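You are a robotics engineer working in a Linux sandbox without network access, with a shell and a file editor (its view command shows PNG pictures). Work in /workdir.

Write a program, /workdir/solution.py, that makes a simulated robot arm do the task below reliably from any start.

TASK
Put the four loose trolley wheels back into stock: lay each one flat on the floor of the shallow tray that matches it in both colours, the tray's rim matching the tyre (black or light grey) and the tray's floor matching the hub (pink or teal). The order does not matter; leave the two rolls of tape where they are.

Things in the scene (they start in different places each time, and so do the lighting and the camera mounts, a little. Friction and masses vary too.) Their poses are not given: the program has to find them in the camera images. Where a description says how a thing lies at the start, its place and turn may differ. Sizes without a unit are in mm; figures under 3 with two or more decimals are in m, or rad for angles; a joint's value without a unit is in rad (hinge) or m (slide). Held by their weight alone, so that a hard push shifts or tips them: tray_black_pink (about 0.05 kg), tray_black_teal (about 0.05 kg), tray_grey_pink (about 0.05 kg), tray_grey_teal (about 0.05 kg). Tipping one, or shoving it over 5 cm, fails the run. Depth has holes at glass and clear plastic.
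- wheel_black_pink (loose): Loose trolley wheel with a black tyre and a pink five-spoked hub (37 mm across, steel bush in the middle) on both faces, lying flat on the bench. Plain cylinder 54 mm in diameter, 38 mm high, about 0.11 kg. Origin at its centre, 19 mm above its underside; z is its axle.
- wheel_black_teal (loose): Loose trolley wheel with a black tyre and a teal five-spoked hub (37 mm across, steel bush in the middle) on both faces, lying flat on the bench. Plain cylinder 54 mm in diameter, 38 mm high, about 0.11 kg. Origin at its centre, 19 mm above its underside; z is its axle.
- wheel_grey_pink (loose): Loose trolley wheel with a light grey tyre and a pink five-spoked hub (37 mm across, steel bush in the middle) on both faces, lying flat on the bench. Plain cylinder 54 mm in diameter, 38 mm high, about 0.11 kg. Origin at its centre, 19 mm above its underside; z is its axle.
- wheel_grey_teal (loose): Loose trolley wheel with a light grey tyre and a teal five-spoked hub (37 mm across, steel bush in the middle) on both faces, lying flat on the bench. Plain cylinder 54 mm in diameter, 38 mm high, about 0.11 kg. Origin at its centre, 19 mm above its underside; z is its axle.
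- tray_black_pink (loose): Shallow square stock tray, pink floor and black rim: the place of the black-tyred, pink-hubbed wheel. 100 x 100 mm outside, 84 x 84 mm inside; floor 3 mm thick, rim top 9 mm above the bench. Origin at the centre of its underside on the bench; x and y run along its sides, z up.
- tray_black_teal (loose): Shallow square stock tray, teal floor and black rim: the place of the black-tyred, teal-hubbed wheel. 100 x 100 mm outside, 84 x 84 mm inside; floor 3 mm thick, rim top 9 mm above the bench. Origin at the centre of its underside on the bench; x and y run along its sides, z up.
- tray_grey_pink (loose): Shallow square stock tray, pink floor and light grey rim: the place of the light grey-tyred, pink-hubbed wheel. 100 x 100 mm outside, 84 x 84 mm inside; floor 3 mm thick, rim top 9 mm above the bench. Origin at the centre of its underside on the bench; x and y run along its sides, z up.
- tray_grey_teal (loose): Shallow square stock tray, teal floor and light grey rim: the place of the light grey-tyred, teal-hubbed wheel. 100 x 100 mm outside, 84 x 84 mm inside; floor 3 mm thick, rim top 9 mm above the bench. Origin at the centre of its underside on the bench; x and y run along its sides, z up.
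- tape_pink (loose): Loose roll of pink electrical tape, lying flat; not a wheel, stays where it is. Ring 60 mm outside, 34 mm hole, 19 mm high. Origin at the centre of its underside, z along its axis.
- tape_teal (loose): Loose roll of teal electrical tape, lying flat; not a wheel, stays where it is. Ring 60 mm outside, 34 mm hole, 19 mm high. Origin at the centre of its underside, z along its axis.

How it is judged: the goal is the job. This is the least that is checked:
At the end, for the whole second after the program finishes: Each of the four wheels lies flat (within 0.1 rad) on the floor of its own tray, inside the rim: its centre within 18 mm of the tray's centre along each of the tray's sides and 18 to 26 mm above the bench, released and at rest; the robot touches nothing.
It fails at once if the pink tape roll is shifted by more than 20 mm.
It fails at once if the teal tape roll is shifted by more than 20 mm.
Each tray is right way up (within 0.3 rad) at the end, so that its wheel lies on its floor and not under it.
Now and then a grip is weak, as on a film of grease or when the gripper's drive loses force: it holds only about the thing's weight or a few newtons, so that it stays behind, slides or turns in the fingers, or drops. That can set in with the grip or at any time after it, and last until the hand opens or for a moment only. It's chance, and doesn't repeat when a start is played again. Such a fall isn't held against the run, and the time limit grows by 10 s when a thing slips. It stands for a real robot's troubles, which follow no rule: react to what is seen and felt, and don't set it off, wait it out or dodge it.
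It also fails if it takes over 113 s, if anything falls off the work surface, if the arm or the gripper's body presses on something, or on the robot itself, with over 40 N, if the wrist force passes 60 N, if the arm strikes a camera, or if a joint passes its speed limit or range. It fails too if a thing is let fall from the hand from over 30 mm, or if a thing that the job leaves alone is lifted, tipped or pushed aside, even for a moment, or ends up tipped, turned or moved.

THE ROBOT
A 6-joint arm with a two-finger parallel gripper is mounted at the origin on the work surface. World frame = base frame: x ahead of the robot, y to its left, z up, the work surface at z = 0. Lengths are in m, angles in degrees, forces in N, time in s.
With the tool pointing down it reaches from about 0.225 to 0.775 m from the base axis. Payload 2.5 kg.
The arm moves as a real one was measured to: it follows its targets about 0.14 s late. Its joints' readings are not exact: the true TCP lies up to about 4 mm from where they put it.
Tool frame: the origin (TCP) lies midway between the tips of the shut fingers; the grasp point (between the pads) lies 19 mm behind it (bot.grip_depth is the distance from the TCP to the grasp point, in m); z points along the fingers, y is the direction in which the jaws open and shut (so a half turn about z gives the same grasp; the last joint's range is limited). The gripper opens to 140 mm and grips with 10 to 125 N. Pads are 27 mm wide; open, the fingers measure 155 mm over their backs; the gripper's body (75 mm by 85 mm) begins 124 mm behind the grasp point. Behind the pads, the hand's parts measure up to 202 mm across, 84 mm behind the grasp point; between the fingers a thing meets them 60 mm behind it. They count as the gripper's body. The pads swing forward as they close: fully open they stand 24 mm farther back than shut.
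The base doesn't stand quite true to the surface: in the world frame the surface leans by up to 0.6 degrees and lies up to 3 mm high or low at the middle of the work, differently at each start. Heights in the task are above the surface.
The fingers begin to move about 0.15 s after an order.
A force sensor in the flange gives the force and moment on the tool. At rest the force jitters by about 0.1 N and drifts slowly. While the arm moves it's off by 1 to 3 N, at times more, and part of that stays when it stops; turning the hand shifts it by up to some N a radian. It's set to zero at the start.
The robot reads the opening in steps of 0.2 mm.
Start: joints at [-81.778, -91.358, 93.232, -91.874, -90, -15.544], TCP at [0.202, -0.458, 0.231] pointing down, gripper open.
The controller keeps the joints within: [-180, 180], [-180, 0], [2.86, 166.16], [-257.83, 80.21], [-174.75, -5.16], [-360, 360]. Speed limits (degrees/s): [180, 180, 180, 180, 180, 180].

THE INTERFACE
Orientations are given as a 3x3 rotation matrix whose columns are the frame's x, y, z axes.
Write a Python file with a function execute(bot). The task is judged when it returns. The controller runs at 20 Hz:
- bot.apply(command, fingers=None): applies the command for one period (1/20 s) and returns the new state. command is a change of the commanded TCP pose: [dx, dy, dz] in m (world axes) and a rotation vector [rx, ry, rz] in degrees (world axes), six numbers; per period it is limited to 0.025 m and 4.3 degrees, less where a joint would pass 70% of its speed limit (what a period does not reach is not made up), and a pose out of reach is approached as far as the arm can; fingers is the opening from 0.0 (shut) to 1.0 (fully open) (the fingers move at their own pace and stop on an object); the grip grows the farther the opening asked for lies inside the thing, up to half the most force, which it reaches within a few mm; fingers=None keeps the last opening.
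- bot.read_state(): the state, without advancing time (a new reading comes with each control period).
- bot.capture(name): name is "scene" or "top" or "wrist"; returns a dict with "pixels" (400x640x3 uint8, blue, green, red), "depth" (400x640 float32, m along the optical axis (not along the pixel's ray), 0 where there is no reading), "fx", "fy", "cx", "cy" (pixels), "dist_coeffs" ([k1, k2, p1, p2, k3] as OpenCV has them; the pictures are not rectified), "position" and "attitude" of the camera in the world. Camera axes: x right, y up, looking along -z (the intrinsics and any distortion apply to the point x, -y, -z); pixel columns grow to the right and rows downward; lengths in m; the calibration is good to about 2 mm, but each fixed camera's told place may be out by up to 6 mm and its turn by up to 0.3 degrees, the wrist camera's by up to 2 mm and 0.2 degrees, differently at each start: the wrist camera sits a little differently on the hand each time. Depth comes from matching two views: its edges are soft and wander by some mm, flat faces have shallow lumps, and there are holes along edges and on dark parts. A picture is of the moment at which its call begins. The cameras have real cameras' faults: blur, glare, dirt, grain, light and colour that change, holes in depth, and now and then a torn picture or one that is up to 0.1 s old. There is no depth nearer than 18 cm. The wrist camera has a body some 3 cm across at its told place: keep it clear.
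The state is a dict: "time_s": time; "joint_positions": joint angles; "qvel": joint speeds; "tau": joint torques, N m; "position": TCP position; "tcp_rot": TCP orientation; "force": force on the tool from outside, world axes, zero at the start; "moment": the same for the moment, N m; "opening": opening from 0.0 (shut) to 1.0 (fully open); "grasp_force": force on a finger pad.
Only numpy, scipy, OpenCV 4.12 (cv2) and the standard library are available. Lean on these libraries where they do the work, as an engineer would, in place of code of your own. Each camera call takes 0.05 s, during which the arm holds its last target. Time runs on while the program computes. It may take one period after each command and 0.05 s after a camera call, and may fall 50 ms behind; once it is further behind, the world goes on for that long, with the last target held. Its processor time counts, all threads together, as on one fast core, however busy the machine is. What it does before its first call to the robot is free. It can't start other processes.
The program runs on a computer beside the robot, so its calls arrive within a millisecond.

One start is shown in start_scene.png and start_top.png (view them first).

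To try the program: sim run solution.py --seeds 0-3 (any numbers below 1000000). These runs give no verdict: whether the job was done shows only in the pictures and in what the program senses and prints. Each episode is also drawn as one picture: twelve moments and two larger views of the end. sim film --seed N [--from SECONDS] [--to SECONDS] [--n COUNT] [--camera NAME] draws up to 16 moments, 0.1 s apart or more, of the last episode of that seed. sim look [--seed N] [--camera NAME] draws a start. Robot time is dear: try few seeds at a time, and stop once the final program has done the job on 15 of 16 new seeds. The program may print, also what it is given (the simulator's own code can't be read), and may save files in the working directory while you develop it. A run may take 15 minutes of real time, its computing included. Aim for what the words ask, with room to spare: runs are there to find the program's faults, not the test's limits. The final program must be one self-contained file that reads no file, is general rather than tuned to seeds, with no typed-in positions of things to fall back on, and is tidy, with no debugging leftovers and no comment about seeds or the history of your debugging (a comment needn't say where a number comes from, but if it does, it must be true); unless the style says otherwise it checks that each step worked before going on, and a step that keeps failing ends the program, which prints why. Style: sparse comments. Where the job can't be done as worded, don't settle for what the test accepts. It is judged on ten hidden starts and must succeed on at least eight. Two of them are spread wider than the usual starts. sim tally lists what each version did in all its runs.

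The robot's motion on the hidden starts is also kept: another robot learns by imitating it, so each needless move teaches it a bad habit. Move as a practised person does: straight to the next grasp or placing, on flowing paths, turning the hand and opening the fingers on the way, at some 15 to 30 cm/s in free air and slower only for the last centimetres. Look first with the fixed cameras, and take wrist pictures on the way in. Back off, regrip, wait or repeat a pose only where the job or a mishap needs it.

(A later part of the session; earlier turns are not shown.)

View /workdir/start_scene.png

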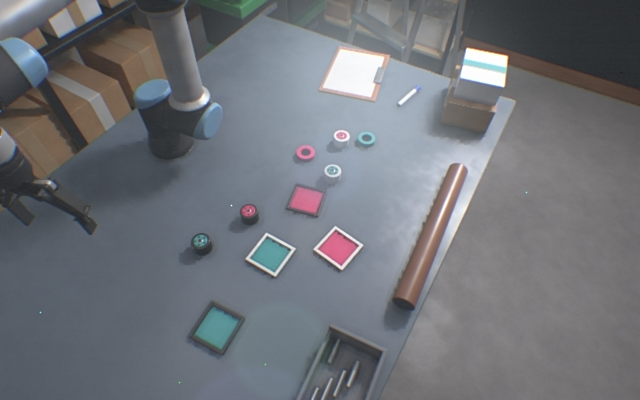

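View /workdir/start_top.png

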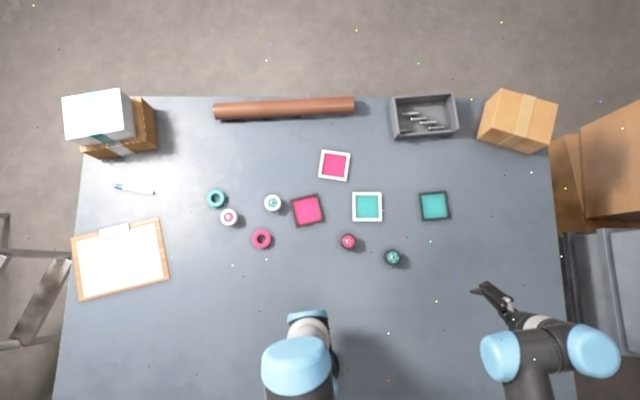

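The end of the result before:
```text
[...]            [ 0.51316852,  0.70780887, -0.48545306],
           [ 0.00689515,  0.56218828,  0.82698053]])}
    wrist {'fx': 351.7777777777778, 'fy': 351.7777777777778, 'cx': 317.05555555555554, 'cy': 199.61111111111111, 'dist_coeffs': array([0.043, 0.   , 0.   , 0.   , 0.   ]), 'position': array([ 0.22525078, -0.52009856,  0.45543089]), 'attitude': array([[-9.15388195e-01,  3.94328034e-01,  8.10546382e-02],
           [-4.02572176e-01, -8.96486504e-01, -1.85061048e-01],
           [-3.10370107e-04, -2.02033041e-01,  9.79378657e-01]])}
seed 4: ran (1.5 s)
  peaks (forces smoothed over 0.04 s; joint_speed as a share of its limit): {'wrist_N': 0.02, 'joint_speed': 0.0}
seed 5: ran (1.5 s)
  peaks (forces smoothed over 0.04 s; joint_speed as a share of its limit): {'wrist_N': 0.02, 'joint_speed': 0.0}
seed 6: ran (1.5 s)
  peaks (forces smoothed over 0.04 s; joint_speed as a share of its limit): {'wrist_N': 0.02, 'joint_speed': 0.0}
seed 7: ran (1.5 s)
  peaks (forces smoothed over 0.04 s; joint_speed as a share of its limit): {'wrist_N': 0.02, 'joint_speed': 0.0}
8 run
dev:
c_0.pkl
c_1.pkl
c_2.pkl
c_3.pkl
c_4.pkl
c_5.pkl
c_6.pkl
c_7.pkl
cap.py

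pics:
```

```bash
cd /workdir; cat > dev/v.py <<'E'
import pickle,cv2,numpy as np
D=[pickle.load(open(f'dev/c_{k}.pkl','rb')) for k in range(8)]
for n,sl in (('top',np.s_[100:320,140:520]),('scene',np.s_[80:400,110:490])):
    im=[cv2.resize(d[n]['pixels'][sl],None,fx=1.6,fy=1.6,interpolation=cv2.INTER_CUBIC) for d in D]
    im.append(im[0]*0)
    cv2.imwrite(f'dev/{n}.png',np.vstack([np.hstack(im[i:i+3]) for i in (0,3,6)]))
d=D[0]
def dv(c):
    z=c['depth'];lo,hi=np.percentile(z[z>0],[5,60])
    return cv2.applyColorMap((np.clip((z-lo)/(hi-lo),0,1)*255).astype('u1'),cv2.COLORMAP_JET)
cv2.imwrite('dev/d.png',np.vstack([np.hstack([d[n]['pixels'],dv(d[n])]) for n in('top','scene','wrist')]))
E
python3 dev/v.py
```

View /workdir/dev/top.png

View /workdir/dev/scene.png

View /workdir/dev/d.png

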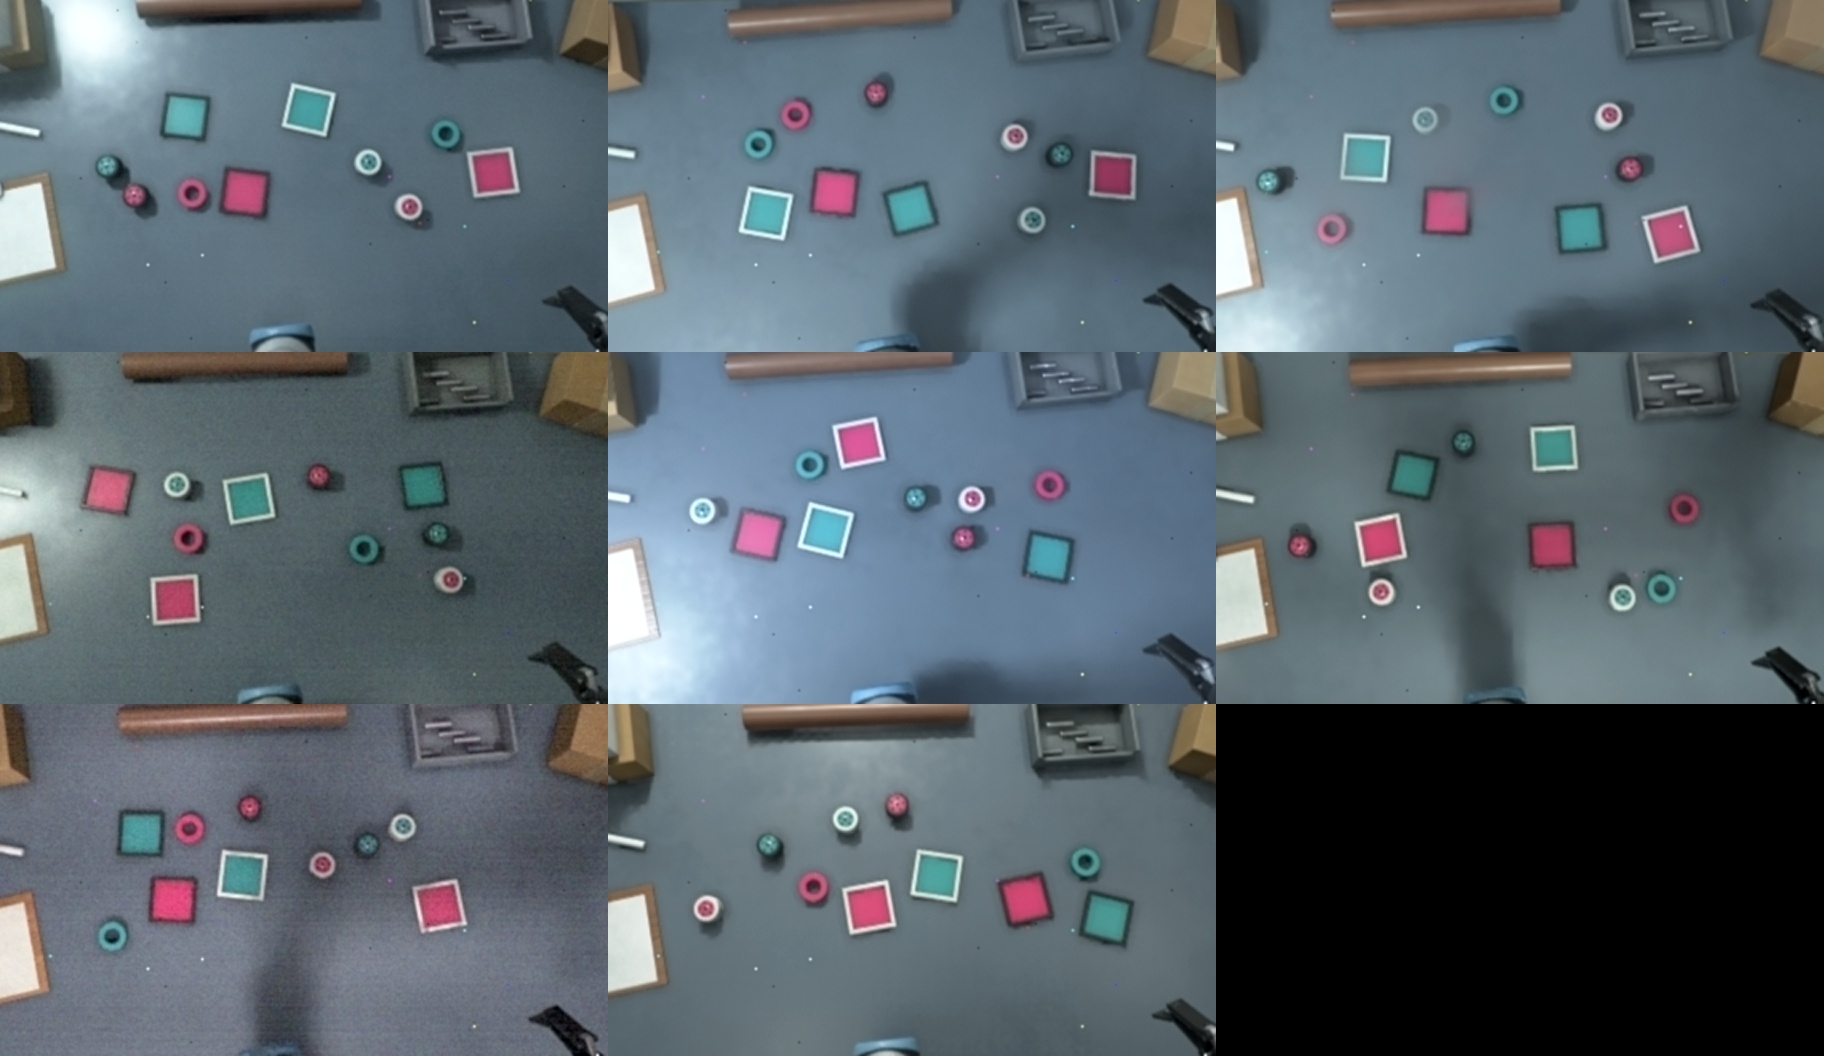

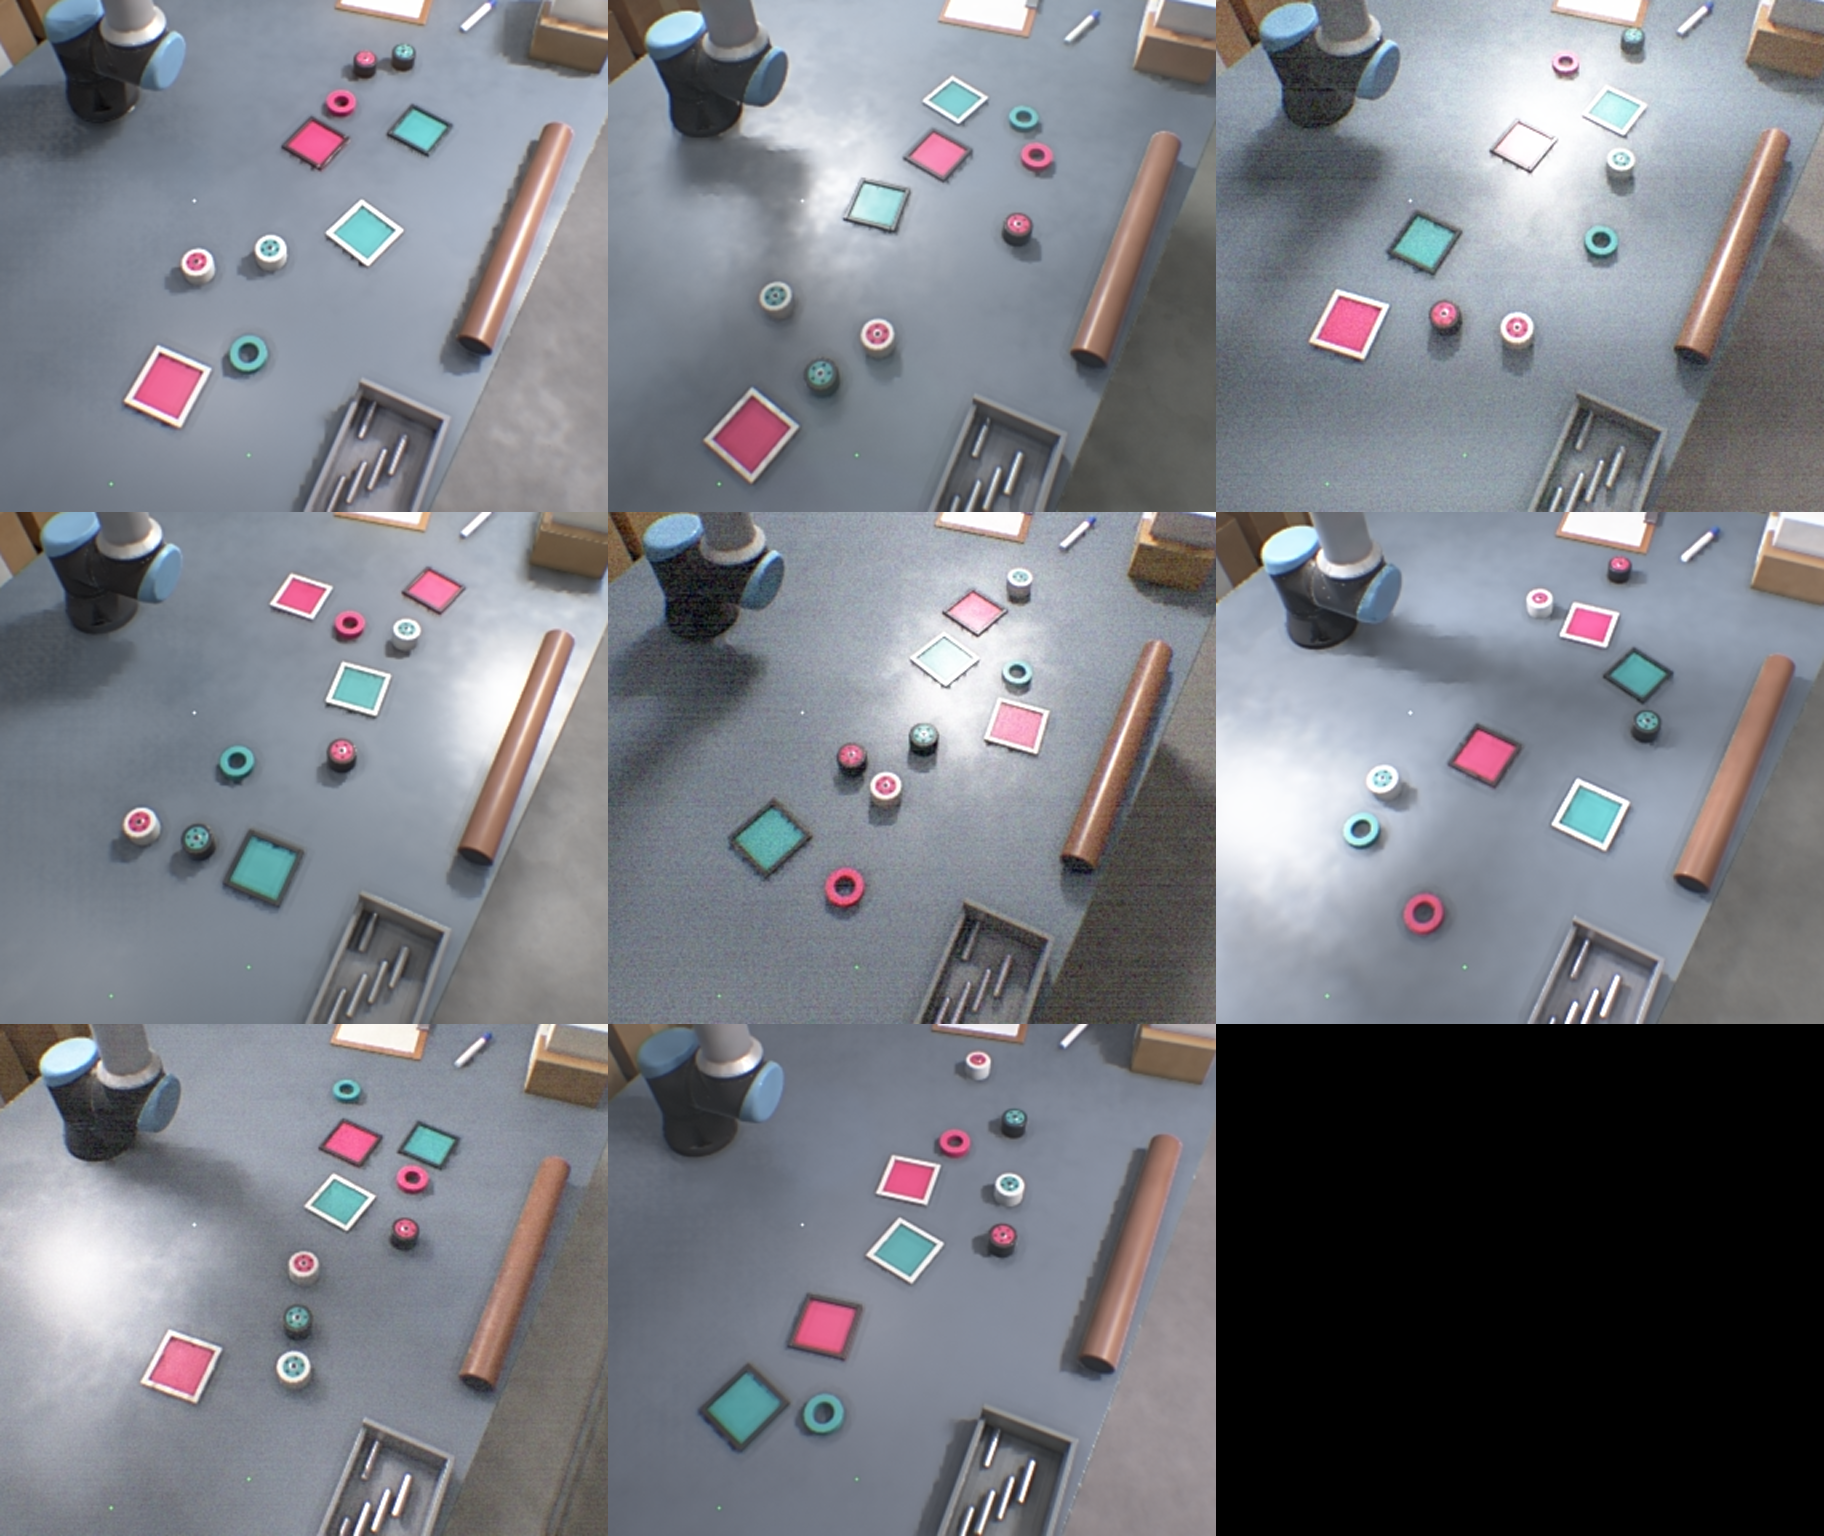

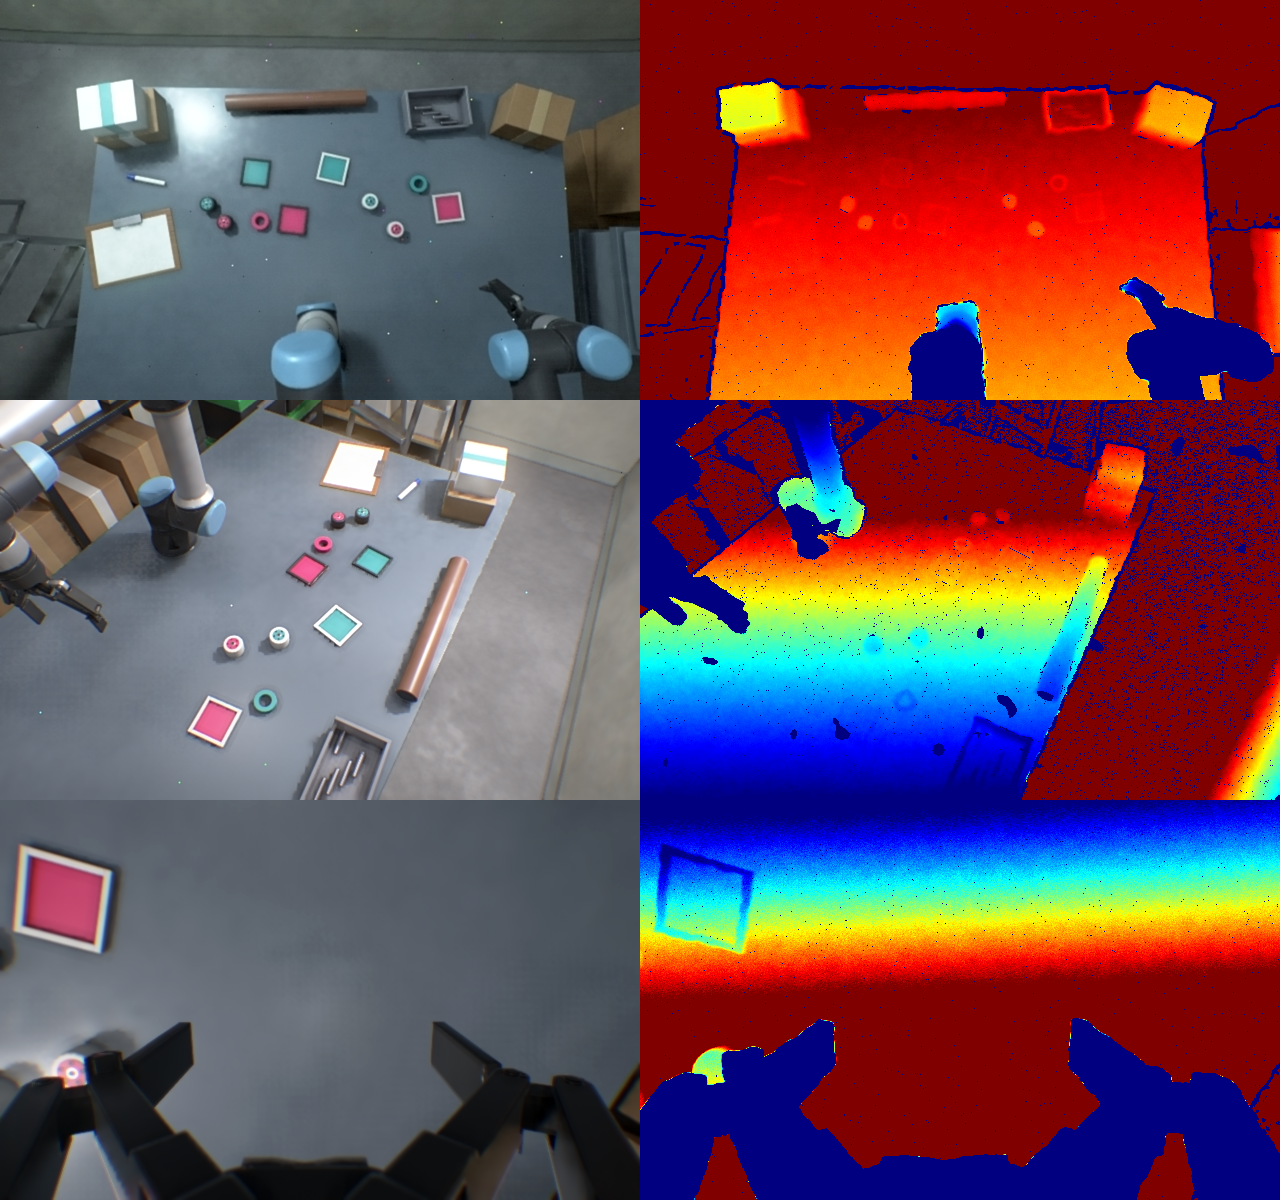

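```bash
cd /workdir; cat > dev/v2.py <<'E'
import pickle,cv2,numpy as np,time
D=[pickle.load(open(f'dev/c_{k}.pkl','rb')) for k in range(8)]
def cloud(c):
    K=np.array([[c['fx'],0,c['cx']],[0,c['fy'],c['cy']],[0,0,1]])
    uv=np.dstack(np.meshgrid(np.arange(640),np.arange(400))).astype('f4').reshape(-1,1,2)
    n=cv2.undistortPoints(uv,K,c['dist_coeffs']).reshape(400,640,2)
    r=np.dstack([n[...,0],-n[...,1],-np.ones((400,640))])
    return (r*c['depth'][...,None])@c['attitude'].T+c['position']
rows=[]
for d in D[:5]:
  row=[]
  for n in('top','scene'):
    c=d[n];P=cloud(c);ok=c['depth']>0
    m=ok&(P[...,0]>.2)&(P[...,0]<.7)&(abs(P[...,1])<.45)&(abs(P[...,2])<.03)
    Q=P[m];A=np.c_[Q[:,:2]-[.45,0],np.ones(len(Q))];k=np.ones(len(Q),bool)
    for i in range(4):
        p=np.linalg.lstsq(A[k],Q[k,2],rcond=None)[0];r=Q[:,2]-A@p;k=abs(r)<2.5*r[k].std()
    print(n,p.round(4),r[k].std())
    h=P[...,2]-(P[...,0]-.45)*p[0]-P[...,1]*p[1]-p[2]
    im=cv2.applyColorMap((np.clip((h+.01)/.06,0,1)*255).astype('u1'),cv2.COLORMAP_JET);im[~ok]=0
    sl=np.s_[100:320,140:520] if n=='top' else np.s_[110:330,110:490]
    row.append(cv2.resize(im[sl],None,fx=2,fy=2,interpolation=cv2.INTER_NEAREST))
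  rows.append(np.hstack(row))
cv2.imwrite('dev/d.png',np.vstack(rows[1:]))
E
python3 dev/v2.py
```

View /workdir/dev/d.png

```text
top [ 0.0111 -0.0001 -0.0002] 0.002927563953154659
scene [ 0.0133  0.0007 -0.0044] 0.0032714544373579815
top [-0.0094  0.0051  0.0028] 0.0029155486933777983
scene [-0.007   0.0027 -0.0024] 0.0030262800400680605
top [-0.0007  0.0062  0.0045] 0.002831060071061392
scene [-0.0043  0.0091  0.0114] 0.0031616596956586915
top [0.0059 0.008  0.0029] 0.002967656255313352
scene [0.0038 0.0136 0.0021] 0.00316353978323665
top [ 0.0003  0.0094 -0.0047] 0.00286747766215894
scene [-0.0025  0.0063 -0.0016] 0.0032028888337153516
```

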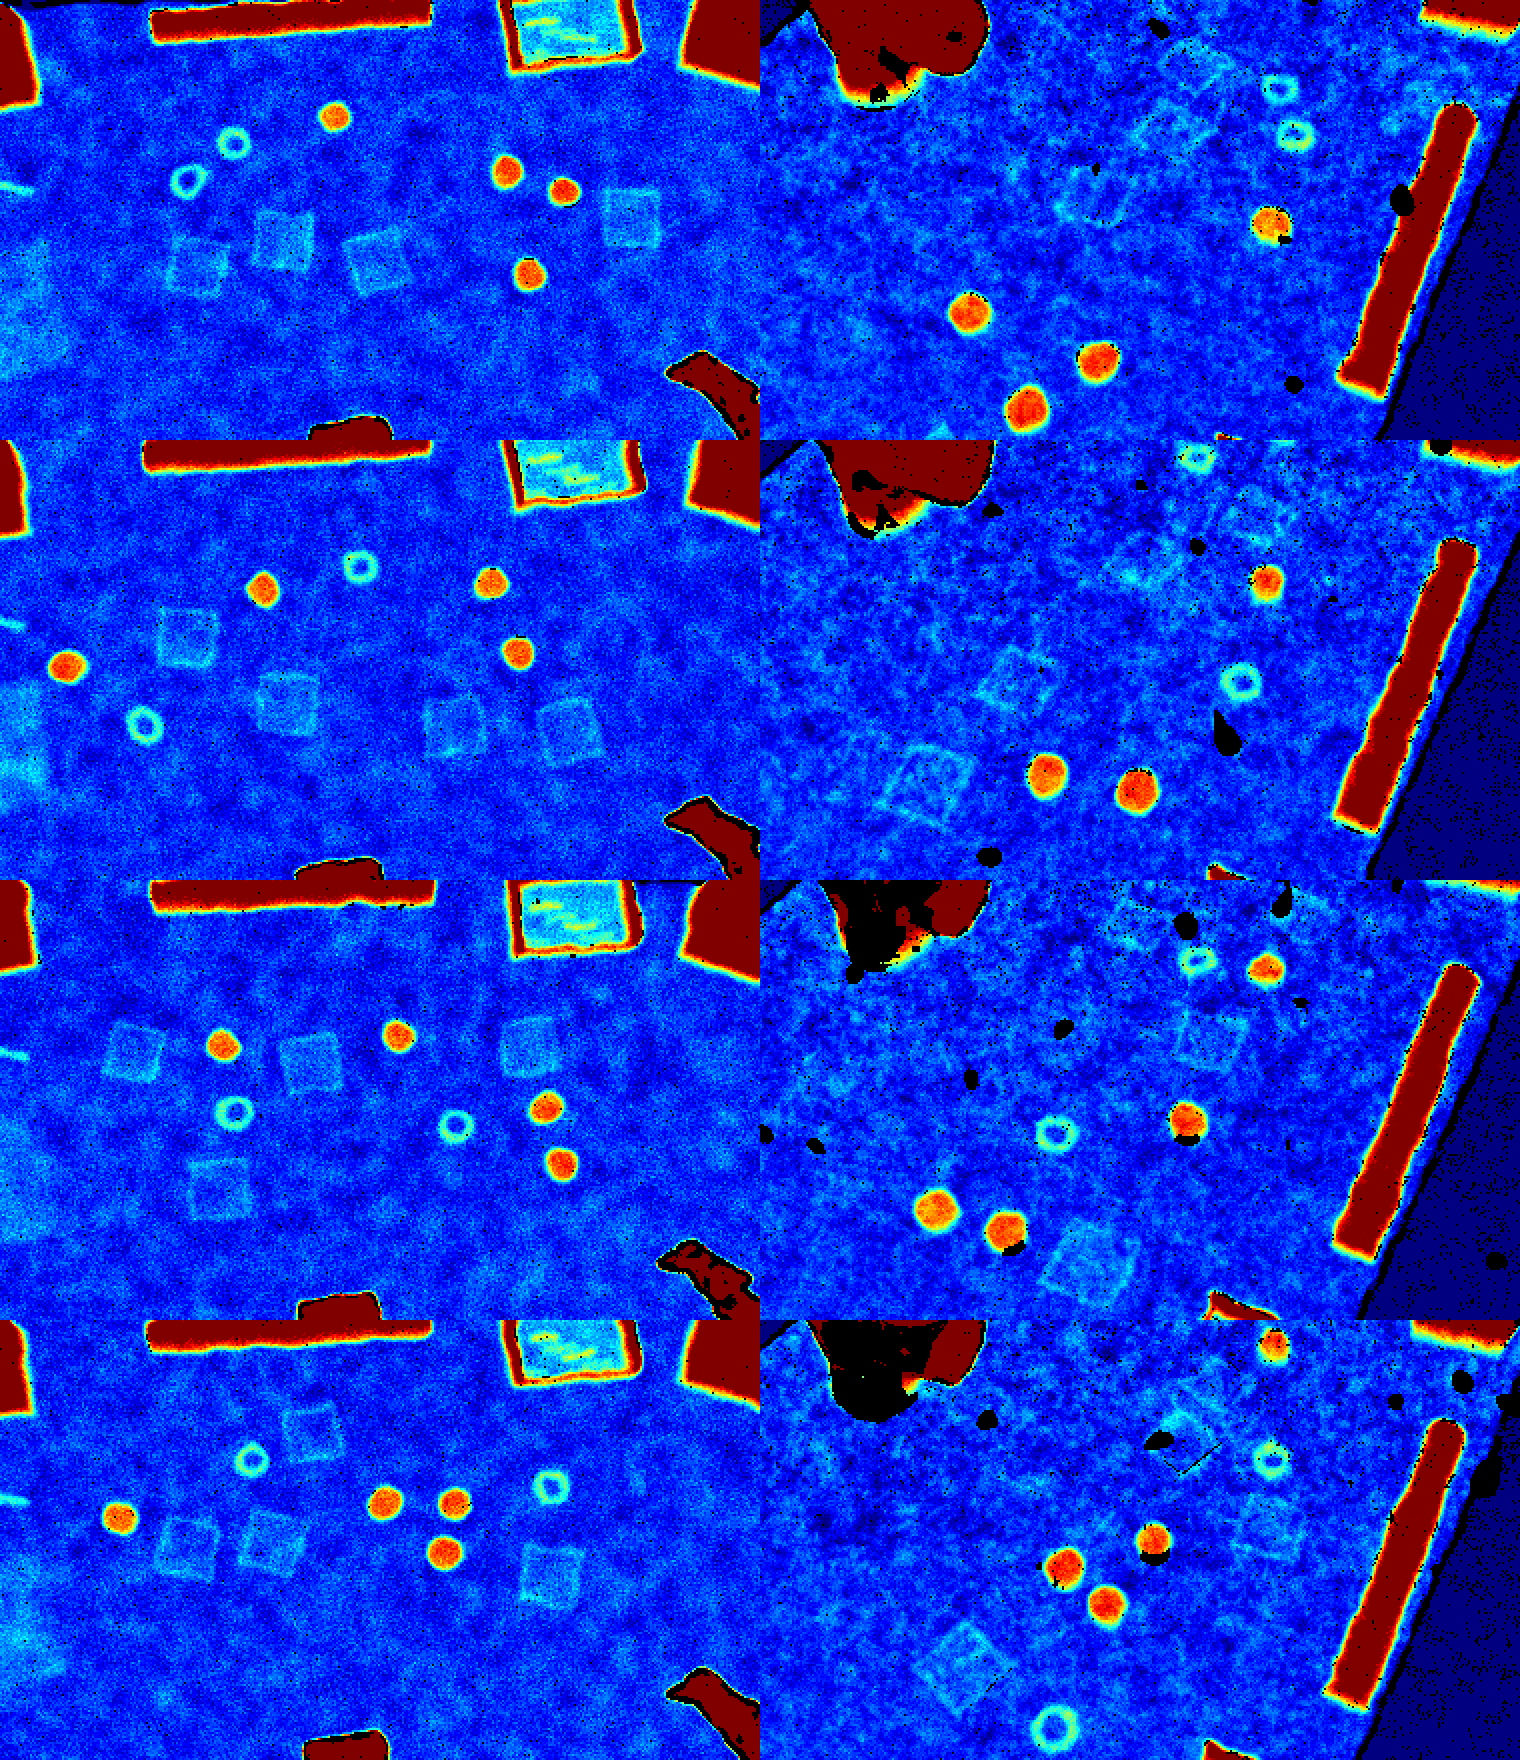

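```bash
cd /workdir; cat > dev/perc.py <<'E'
"""Lay four trolley wheels in the trays that match their tyre and hub colours."""
import itertools
from dataclasses import dataclass, field

import cv2
import numpy as np
from scipy.ndimage import maximum_filter
from scipy.optimize import least_squares
from scipy.spatial.transform import Rotation

cv2.setNumThreads(1)

WHEEL_R, WHEEL_H, HUB_R = 0.027, 0.038, 0.0185
TRAY_IN, TRAY_OUT, FLOOR_H, RIM_H = 0.042, 0.050, 0.003, 0.009
TAPE_IN, TAPE_R, TAPE_H = 0.017, 0.030, 0.019
REACH = (0.225, 0.775)
UP = np.array([0.0, 0.0, 1.0])
HUES = {"pink": 1.0, "teal": -1.0}


class Failure(Exception):
    pass


@dataclass
class Thing:
    kind: str
    hue: str
    xy: np.ndarray
    shade: str = ""
    turn: float = 0.0

    @property
    def name(self):
        return " ".join(filter(None, (self.shade, self.hue, self.kind)))


def unit(v):
    return v / max(np.linalg.norm(v), 1e-9)


def fit_plane(points, band):
    """Robust (a, b, c) of z = a x + b y + c."""
    rows = np.c_[points[:, :2], np.ones(len(points))]
    plane = np.array([0.0, 0.0, np.median(points[:, 2])])
    for width in (4 * band, 2 * band, band, band):
        near = np.abs(points[:, 2] - rows @ plane) < width
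        plane = np.linalg.lstsq(rows[near], points[near, 2], rcond=None)[0]
    return plane


def plane_z(plane, xy):
    return xy @ plane[:2] + plane[2]


def ring(inner, outer, cell):
    n = int(np.ceil(outer / cell))
    r = np.hypot(*np.mgrid[-n:n + 1, -n:n + 1]) * cell
    return ((r >= inner) & (r <= outer)).astype(np.float32)


def frame(inner, outer, turn, cell, size=0.075):
    n = int(np.ceil(size / cell))
    x, y = np.mgrid[-n:n + 1, -n:n + 1] * cell
    c, s = np.cos(turn), np.sin(turn)
    r = np.maximum(np.abs(c * x + s * y), np.abs(c * y - s * x))
    return ((r >= inner) & (r <= outer)).astype(np.float32)


def mean_over(image, kernel):
    return cv2.filter2D(image.astype(np.float32), -1, kernel / kernel.sum(), borderType=cv2.BORDER_CONSTANT)


class Grid:
    """Cells over the bench; rows run along x, columns along y."""

    def __init__(self, centre, half, cell):
        n = np.round(np.broadcast_to(half, 2) / cell).astype(int)
        self.cell, self.shape, self.origin = cell, tuple(2 * n + 1), np.asarray(centre) - n * cell

    def xy(self, index):
        return self.origin + np.asarray(index) * self.cell

    def cells(self):
        return self.xy(np.moveaxis(np.indices(self.shape), 0, -1))


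class View:
    """One picture, with the bench plane as this camera sees it."""
    ray_cache = {}

    def __init__(self, shot):
        self.pixels, self.depth, self.eye = shot["pixels"], shot["depth"], np.asarray(shot["position"])
        self.matrix = np.array([[shot["fx"], 0, shot["cx"]], [0, shot["fy"], shot["cy"]], [0, 0, 1]])
        self.dist = np.asarray(shot["dist_coeffs"], float)
        self.axes = np.asarray(shot["attitude"]) * [1, -1, -1]
        points, pixels = self.cloud(6)
        reach = np.hypot(points[:, 0], points[:, 1])
        bench = (np.abs(points[:, 2]) < 0.025) & (reach > 0.15) & (reach < 0.8)
        if bench.sum() < 200:
            raise Failure("the camera does not see the bench")
        self.plane = fit_plane(points[bench], 0.002 + 0.003 * self.eye[2])
        self.bench_colour = np.median(pixels[bench], axis=0) + 1

    def rays(self):
        key = self.matrix.tobytes()
        if key not in View.ray_cache:
            uv = np.indices(self.depth.shape[::-1], np.float32).T
            flat = cv2.undistortPoints(uv[::2, ::2].reshape(-1, 1, 2), self.matrix, self.dist)
            View.ray_cache[key] = cv2.convertPointsToHomogeneous(flat).reshape(*uv[::2, ::2].shape[:2], 3)
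        return View.ray_cache[key]

    def cloud(self, stride):
        """World points and colours of every stride-th pixel (stride even)."""
        depth = self.depth[::stride, ::stride]
        seen = depth > 0
        local = self.rays()[::stride // 2, ::stride // 2][seen] * depth[seen, None]
        return local @ self.axes.T + self.eye, self.pixels[::stride, ::stride][seen]

    def tint(self, pixels):
        """Positive for pink, negative for teal, zero for the bench."""
        balanced = pixels.astype(np.float32) / self.bench_colour.astype(np.float32)
        red, green = balanced[..., 2], balanced[..., 1]
        return (red - green) / (red + green + 0.4)

    def layer(self, grid, level):
        """Tint, brightness and measured height (NaN in holes) along the rays through a level above the bench."""
        a, b, _ = self.plane
        corner = np.append(grid.origin, plane_z(self.plane, grid.origin) + level) - self.eye
        to_ray = self.axes.T @ np.c_[grid.cell * np.array([0, 1, b]), grid.cell * np.array([1, 0, a]), corner]
        maps = cv2.initUndistortRectifyMap(self.matrix, self.dist, np.linalg.inv(to_ray), np.eye(3),
                                           grid.shape[::-1], cv2.CV_32FC1)
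        pixels = cv2.remap(self.pixels, *maps, cv2.INTER_LINEAR)
        depth = cv2.remap(self.depth, *maps, cv2.INTER_NEAREST)
        row, col = np.indices(grid.shape, np.float32)
        expected = to_ray[2, 0] * col + to_ray[2, 1] * row + to_ray[2, 2]
        above = self.eye[2] - plane_z(self.plane, self.eye[:2]) - level
        height = np.where(depth > 0, level + above * (1 - depth / expected), np.nan)
        return self.tint(pixels), cv2.cvtColor(pixels, cv2.COLOR_BGR2GRAY).astype(np.float32), height


def peaks(score, grid, count, least, what):
    tops = np.argwhere((score == maximum_filter(score, int(0.05 / grid.cell))) & (score > least))
    found = []
    for index in sorted(tops, key=lambda i: -score[tuple(i)]):
        if all(np.linalg.norm(grid.xy(index) - xy) > 0.045 for xy in found):
            found.append(grid.xy(index))
    if len(found) < count:
        raise Failure(f"found {len(found)} of {count} {what}")
    DBG.append((what,[round(float(score[tuple(np.round((xy-grid.origin)/grid.cell).astype(int))]),2) for xy in found[:count+1]]))
    return found[:count]
DBG=[]

def best_match(image, seen, templates, grid, reach):
    """Position, template number and correlation of the best match, using only the cells that are seen."""
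    n, m = int(reach / grid.cell), grid.shape[0] // 2
    half = templates[0][0].shape[0] // 2 + n
    window = np.s_[m - half:m + half + 1, m - half:m + half + 1]
    weight = seen[window].astype(np.float32)
    value = (image[window] * weight).astype(np.float32)

    def total(a, kernel):
        return cv2.matchTemplate(a, kernel, cv2.TM_CCORR)

    best = (grid.xy((m, m)), 0, 0.0)
    for number, (inside, region) in enumerate(templates):
        count = total(weight, region) + 1
        share, mean = total(weight, inside) / count, total(value, region) / count
        spread = share * (1 - share) * (total(value * value, region) / count - mean ** 2)
        score = (total(value, inside) / count - share * mean) / np.sqrt(np.maximum(spread, 1e-7))
        score *= np.minimum(1, count / (0.3 * region.sum()))
        if score.max() > best[2]:
            best = (grid.xy(np.argwhere(score > score.max() - 0.003).mean(axis=0) + m - n), number, score.max())
    return best


def locate_tray(view, tray, turns, reach, cell=0.002):
    grid = Grid(tray.xy, 0.08 + reach, cell)
    tint, _, height = view.layer(grid, (FLOOR_H + RIM_H) / 2)
    templates = [(frame(0, TRAY_IN, t, cell), frame(0, TRAY_OUT + 0.004, t, cell)) for t in turns]
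    xy, number, score = best_match(tint * HUES[tray.hue], height < 0.02, templates, grid, reach)
    return xy, turns[number], score


def contrast(view, xy, level, band, around, cell):
    """Log brightness of a band against the bench around it."""
    _, light, _ = view.layer(Grid(xy, band.shape[0] // 2 * cell, cell), level)
    return np.log((np.median(light[band > 0]) + 10) / (np.median(light[around > 0]) + 10))


def tell_shades(pair, lightness):
    if abs(lightness[0] - lightness[1]) < 0.25:
        raise Failure(f"cannot tell the black {pair[0].name} from the grey one")
    DBG.append((pair[0].name,np.round(lightness,2)))
    for thing, shade in zip(pair, ("black", "grey") if lightness[0] < lightness[1] else ("grey", "black")):
        thing.shade = shade


def survey(views):
    """All wheels, trays and tapes, from the fixed cameras."""
    grid = Grid((0.45, 0.0), (0.36, 0.66), 0.003)
    cell = grid.cell
    reach = np.linalg.norm(grid.cells(), axis=-1)
    workspace = (reach > REACH[0] - 0.03) & (reach < REACH[1] + 0.03)
    wheel_score = hub_tint = 0
    tray_score, tape_score = dict.fromkeys(HUES, 0), dict.fromkeys(HUES, 0)
    for view in views:
        tint, _, height = view.layer(grid, WHEEL_H)
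        face = np.where(np.isnan(height), 0.4, np.abs(height - WHEEL_H) < 0.011)
        hub = mean_over(tint, ring(0, HUB_R - 0.002, cell))
        wheel_score += (mean_over(face, ring(0, WHEEL_R, cell)) * np.clip(0.5 + np.abs(hub) / 0.12, 0, 1)
                        - mean_over(height > 0.027, ring(0.035, 0.046, cell)))
        hub_tint += hub
        floor_tint, _, floor_height = view.layer(grid, FLOOR_H)
        tape_tint, _, tape_height = view.layer(grid, TAPE_H)
        for hue, sign in HUES.items():
            floor = np.clip(sign * floor_tint / 0.12, 0, 1) * ~(floor_height > 0.014)
            tray_score[hue] += mean_over(floor, ring(0, TRAY_IN + 0.004, cell))
            roll = np.clip(sign * tape_tint / 0.12, 0, 1) * (np.abs(tape_height - TAPE_H) < 0.009)
            tape_score[hue] += mean_over(roll, ring(TAPE_IN, TAPE_R, cell)) - mean_over(roll, ring(0, 0.01, cell)) / 2

    things = []
    spots = peaks(wheel_score * workspace / len(views), grid, 4, 0.3, "wheels")
    spots.sort(key=lambda xy: -hub_tint[tuple(np.round((xy - grid.origin) / cell).astype(int))])
    DBG.append(('hub',[round(float(hub_tint[tuple(np.round((xy - grid.origin) / cell).astype(int))]),2) for xy in spots]))
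    for hue, places in zip(HUES, (spots[:2], spots[2:])):
        pair = [Thing("wheel", hue, xy) for xy in places]
        tell_shades(pair, [np.mean([tyre_lightness(v, w) for v in views]) for w in pair])
        things += pair
    for hue in HUES:
        pair = [Thing("tray", hue, xy) for xy in peaks(tray_score[hue] * workspace / len(views), grid, 2, 0.3, f"{hue} trays")]
        lightness = []
        for tray in pair:
            fits = [locate_tray(v, tray, np.radians(np.arange(0, 90, 6)), 0.018, cell) for v in views]
            DBG.append(('fit',[(np.round(f[0]*1000),round(np.degrees(f[1])),round(float(f[2]),2)) for f in fits]))
            trust = [max(score, 0.1) ** 6 for _, _, score in fits]
            tray.xy = np.average([xy for xy, _, _ in fits], axis=0, weights=trust)
            tray.turn = fits[np.argmax(trust)][1]
            lightness.append(np.average([
                contrast(v, xy, RIM_H, frame(TRAY_IN + 0.002, TRAY_OUT - 0.001, turn, 0.002),
                         frame(TRAY_OUT + 0.007, TRAY_OUT + 0.015, turn, 0.002), 0.002)
                for v, (xy, turn, _) in zip(views, fits)], weights=trust))
        tell_shades(pair, lightness)
        things += pair
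        things.append(Thing("tape", hue, peaks(tape_score[hue] / len(views), grid, 1, 0.12, f"{hue} tape")[0]))
    return things


def tyre_lightness(view, wheel, cell=0.002):
    grid = Grid(wheel.xy, 0.05, cell)
    tint, _, _ = view.layer(grid, WHEEL_H)
    region = ring(0, WHEEL_R, cell)
    hub = np.pad(ring(0, HUB_R, cell), (len(region) - len(ring(0, HUB_R, cell))) // 2)
    xy, _, sc = best_match(tint * HUES[wheel.hue], np.ones(grid.shape, bool), [(hub, region)], grid, 0.014)
    DBG.append(('w',np.round(wheel.xy*1000),np.round(xy*1000),round(float(sc),2)))
    around = ring(0.04, 0.06, cell)
    tyre = ring(HUB_R + 0.002, WHEEL_R - 0.001, cell)
    return contrast(view, xy, WHEEL_H, np.pad(tyre, (len(around) - len(tyre)) // 2), around, cell)
E
cat > dev/t1.py <<'E'
import sys,pickle,time,glob;sys.path.insert(0,'dev')
from perc import *
for k in range(8):
    d=pickle.load(open(f'dev/c_{k}.pkl','rb'));DBG.clear()
    t=time.process_time();V=[View(d['top']),View(d['scene'])];T=survey(V);print(k,time.process_time()-t)
    for x in DBG:
        if k<3 or x[0] not in('w','fit'):print('  ',*x)
    print([(t.name,np.round(t.xy*1000).tolist()) for t in T])
E
OMP_NUM_THREADS=1 python3 dev/t1.py
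```

```text
0 0.32004772800000003
   wheels [0.89, 0.85, 0.83, 0.83]
   hub [0.53, 0.51, -0.19, -0.19]
   w [447. 345.] [445. 347.] 0.83
   w [447. 345.] [445. 351.] 0.82
   w [ 438. -237.] [ 435. -239.] 0.86
   w [ 438. -237.] [ 434. -235.] 0.88
   pink wheel [-0.32  0.56]
   w [ 531. -150.] [ 529. -151.] 0.84
   w [ 531. -150.] [ 529. -149.] 0.85
   w [510. 405.] [506. 419.] 0.58
   w [510. 405.] [506. 413.] 0.83
   teal wheel [ 0.56 -0.16]
   pink trays [1.0, 0.98, 0.61]
   fit [(array([460., 114.]), 0, 0.88), (array([462., 120.]), 84, 0.91)]
   fit [(array([ 516., -429.]), 6, 0.88), (array([ 516., -426.]), 6, 0.92)]
   pink tray [-0.37  0.55]
   pink tape [0.8, 0.25]
   teal trays [0.98, 0.89, 0.45]
   fit [(array([629., 250.]), 0, 0.77), (array([627., 258.]), 84, 0.92)]
   fit [(array([648., -21.]), 78, 0.88), (array([648., -18.]), 78, 0.9)]
   teal tray [-0.38  0.53]
   teal tape [0.84]
[('black pink wheel', [447.0, 345.0]), ('grey pink wheel', [438.0, -237.0]), ('grey teal wheel', [531.0, -150.0]), ('black teal wheel', [510.0, 405.0]), ('black pink tray', [461.0, 117.0]), ('grey pink tray', [516.0, -427.0]), ('pink tape', [453.0, 228.0]), ('black teal tray', [627.0, 256.0]), ('grey teal tray', [648.0, -19.0]), ('teal tape', [600.0, -321.0])]
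1 0.32865224299999996
   wheels [0.74, 0.7, 0.69, 0.68]
   hub [0.49, 0.39, -0.13, -0.21]
   w [702.  42.] [698.  52.] 0.84
   w [702.  42.] [706.  44.] 0.8
   w [ 597. -252.] [ 593. -248.] 0.85
   w [ 597. -252.] [ 599. -258.] 0.86
   pink wheel [-0.33  0.49]
   w [ 417. -282.] [ 413. -276.] 0.79
   w [ 417. -282.] [ 417. -288.] 0.85
   w [ 558. -351.] [ 558. -351.] 0.63
   w [ 558. -351.] [ 560. -356.] 0.81
   teal wheel [ 0.43 -0.22]
   pink trays [1.0, 0.97, 0.59]
   fit [(array([480., 147.]), 84, 0.88), (array([486., 141.]), 84, 0.93)]
   fit [(array([ 508., -466.]), 84, 0.87), (array([ 513., -477.]), 84, 0.93)]
   pink tray [-0.27  0.61]
   pink tape [0.65, 0.22]
   teal trays [0.87, 0.79, 0.55]
   fit [(array([441., 294.]), 78, 0.87), (array([444., 291.]), 78, 0.88)]
   fit [(array([444., -15.]), 18, 0.81), (array([450., -24.]), 12, 0.85)]
   teal tray [ 0.46 -0.27]
   teal tape [0.51, 0.15]
[('black pink wheel', [702.0, 42.0]), ('grey pink wheel', [597.0, -252.0]), ('grey teal wheel', [417.0, -282.0]), ('black teal wheel', [558.0, -351.0]), ('black pink tray', [483.0, 144.0]), ('grey pink tray', [511.0, -473.0]), ('pink tape', [657.0, 225.0]), ('grey teal tray', [443.0, 292.0]), ('black teal tray', [447.0, -20.0]), ('teal tape', [597.0, 306.0])]
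2 0.31171546000000006
   wheels [0.84, 0.82, 0.78, 0.61]
   hub [0.52, 0.42, -0.06, -0.15]
   w [ 528. -276.] [ 531. -272.] 0.82
   w [ 528. -276.] [ 524. -274.] 0.77
   w [ 642. -231.] [ 646. -231.] 0.86
   w [ 642. -231.] [ 638. -233.] 0.84
   pink wheel [-0.4   0.48]
   w [636. 159.] [638. 163.] 0.87
   w [636. 159.] [632. 161.] 0.85
   w [507. 486.] [513. 494.] 0.66
   w [507. 486.] [505. 484.] 0.74
   teal wheel [ 0.26 -0.21]
   pink trays [0.98, 0.66, 0.61]
   fit [(array([ 393., -359.]), 12, 0.88), (array([ 384., -360.]), 12, 0.92)]
   fit [(array([444., 120.]), 0, 0.88), (array([423., 108.]), 78, 0.25)]
   pink tray [ 0.56 -0.29]
   pink tape [0.74, 0.23]
   teal trays [0.96, 0.63, 0.42]
   fit [(array([ 408., -164.]), 0, 0.84), (array([ 399., -165.]), 6, 0.91)]
   fit [(array([564., 297.]), 84, 0.84), (array([555., 297.]), 84, 0.88)]
   teal tray [-0.37  0.29]
   teal tape [0.8]
[('black pink wheel', [528.0, -276.0]), ('grey pink wheel', [642.0, -231.0]), ('grey teal wheel', [636.0, 159.0]), ('black teal wheel', [507.0, 486.0]), ('grey pink tray', [388.0, -359.0]), ('black pink tray', [444.0, 120.0]), ('pink tape', [408.0, 357.0]), ('black teal tray', [402.0, -164.0]), ('grey teal tray', [559.0, 297.0]), ('teal tape', [681.0, -9.0])]
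3 0.3085290810000001
   wheels [0.85, 0.85, 0.84, 0.74]
   hub [0.58, 0.5, -0.1, -0.23]
   pink wheel [-0.41  0.6 ]
   teal wheel [ 0.46 -0.31]
   pink trays [1.0, 0.98, 0.65]
   pink tray [-0.26  0.56]
   pink tape [0.82, 0.26]
   teal trays [0.97, 0.87, 0.48]
   teal tray [-0.41  0.55]
   teal tape [0.79]
[('black pink wheel', [630.0, -69.0]), ('grey pink wheel', [414.0, -351.0]), ('grey teal wheel', [606.0, 237.0]), ('black teal wheel', [510.0, -327.0]), ('black pink tray', [597.0, 398.0]), ('grey pink tray', [360.0, 238.0]), ('pink tape', [492.0, 210.0]), ('black teal tray', [618.0, -300.0]), ('grey teal tray', [582.0, 86.0]), ('teal tape', [477.0, -171.0])]
4 0.3177595479999997
   wheels [0.85, 0.8, 0.75, 0.64]
   hub [0.54, 0.46, -0.07, -0.15]
   pink wheel [-0.3   0.53]
   teal wheel [ 0.33 -0.29]
   pink trays [0.98, 0.96, 0.65]
   pink tray [ 0.42 -0.2 ]
   pink tape [0.81, 0.25]
   teal trays [0.98, 0.46, 0.31]
   teal tray [-0.38  0.41]
   teal tape [0.53]
[('black pink wheel', [483.0, -147.0]), ('grey pink wheel', [567.0, -168.0]), ('grey teal wheel', [549.0, 408.0]), ('black teal wheel', [570.0, -45.0]), ('grey pink tray', [700.0, 79.0]), ('black pink tray', [497.0, 301.0]), ('pink tape', [600.0, -342.0]), ('black teal tray', [442.0, -334.0]), ('grey teal tray', [505.0, 153.0]), ('teal tape', [651.0, 183.0])]
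5 0.3265328940000001
   wheels [0.85, 0.82, 0.82, 0.75]
   hub [0.55, 0.4, -0.14, -0.24]
   pink wheel [-0.31  0.53]
   teal wheel [ 0.41 -0.24]
   pink trays [1.0, 0.98, 0.6]
   pink tray [-0.37  0.56]
   pink tape [0.72, 0.31]
   teal trays [0.99, 0.89, 0.34]
   teal tray [-0.39  0.55]
   teal tape [0.72, 0.14]
[('black pink wheel', [474.0, 450.0]), ('grey pink wheel', [381.0, 270.0]), ('grey teal wheel', [375.0, -240.0]), ('black teal wheel', [708.0, 102.0]), ('black pink tray', [482.0, -90.0]), ('grey pink tray', [490.0, 288.0]), ('pink tape', [567.0, -381.0]), ('black teal tray', [637.0, 222.0]), ('grey teal tray', [705.0, -95.0]), ('teal tape', [396.0, -327.0])]
6 0.3211127870000001
   wheels [0.88, 0.83, 0.78, 0.77]
   hub [0.55, 0.45, -0.15, -0.21]
   pink wheel [-0.4   0.54]
   teal wheel [ 0.62 -0.27]
   pink trays [1.0, 0.98, 0.59]
   pink tray [-0.39  0.54]
   pink tape [0.83, 0.24]
   teal trays [0.99, 0.9, 0.51]
   teal tray [-0.45  0.55]
   teal tape [0.69, 0.22]
[('black pink wheel', [678.0, 75.0]), ('grey pink wheel', [558.0, -81.0]), ('grey teal wheel', [642.0, -249.0]), ('black teal wheel', [603.0, -177.0]), ('black pink tray', [476.0, 244.0]), ('grey pink tray', [473.0, -332.0]), ('pink tape', [633.0, 210.0]), ('black teal tray', [621.0, 321.0]), ('grey teal tray', [533.0, 95.0]), ('teal tape', [396.0, 363.0])]
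7 0.31404566899999997
   wheels [0.88, 0.87, 0.87, 0.79]
   hub [0.55, 0.46, -0.17, -0.23]
   pink wheel [-0.36  0.57]
   teal wheel [ 0.53 -0.26]
   pink trays [1.0, 0.98, 0.61]
   pink tray [-0.39  0.6 ]
   pink tape [0.87, 0.22]
   teal trays [0.98, 0.89, 0.42]
   teal tray [-0.39  0.59]
   teal tape [0.84, 0.16]
[('black pink wheel', [675.0, 21.0]), ('grey pink wheel', [441.0, 417.0]), ('grey teal wheel', [642.0, 132.0]), ('black teal wheel', [579.0, 291.0]), ('black pink tray', [480.0, -259.0]), ('grey pink tray', [454.0, 80.0]), ('pink tape', [495.0, 195.0]), ('black teal tray', [444.0, -434.0]), ('grey teal tray', [526.0, -66.0]), ('teal tape', [561.0, -387.0])]
```

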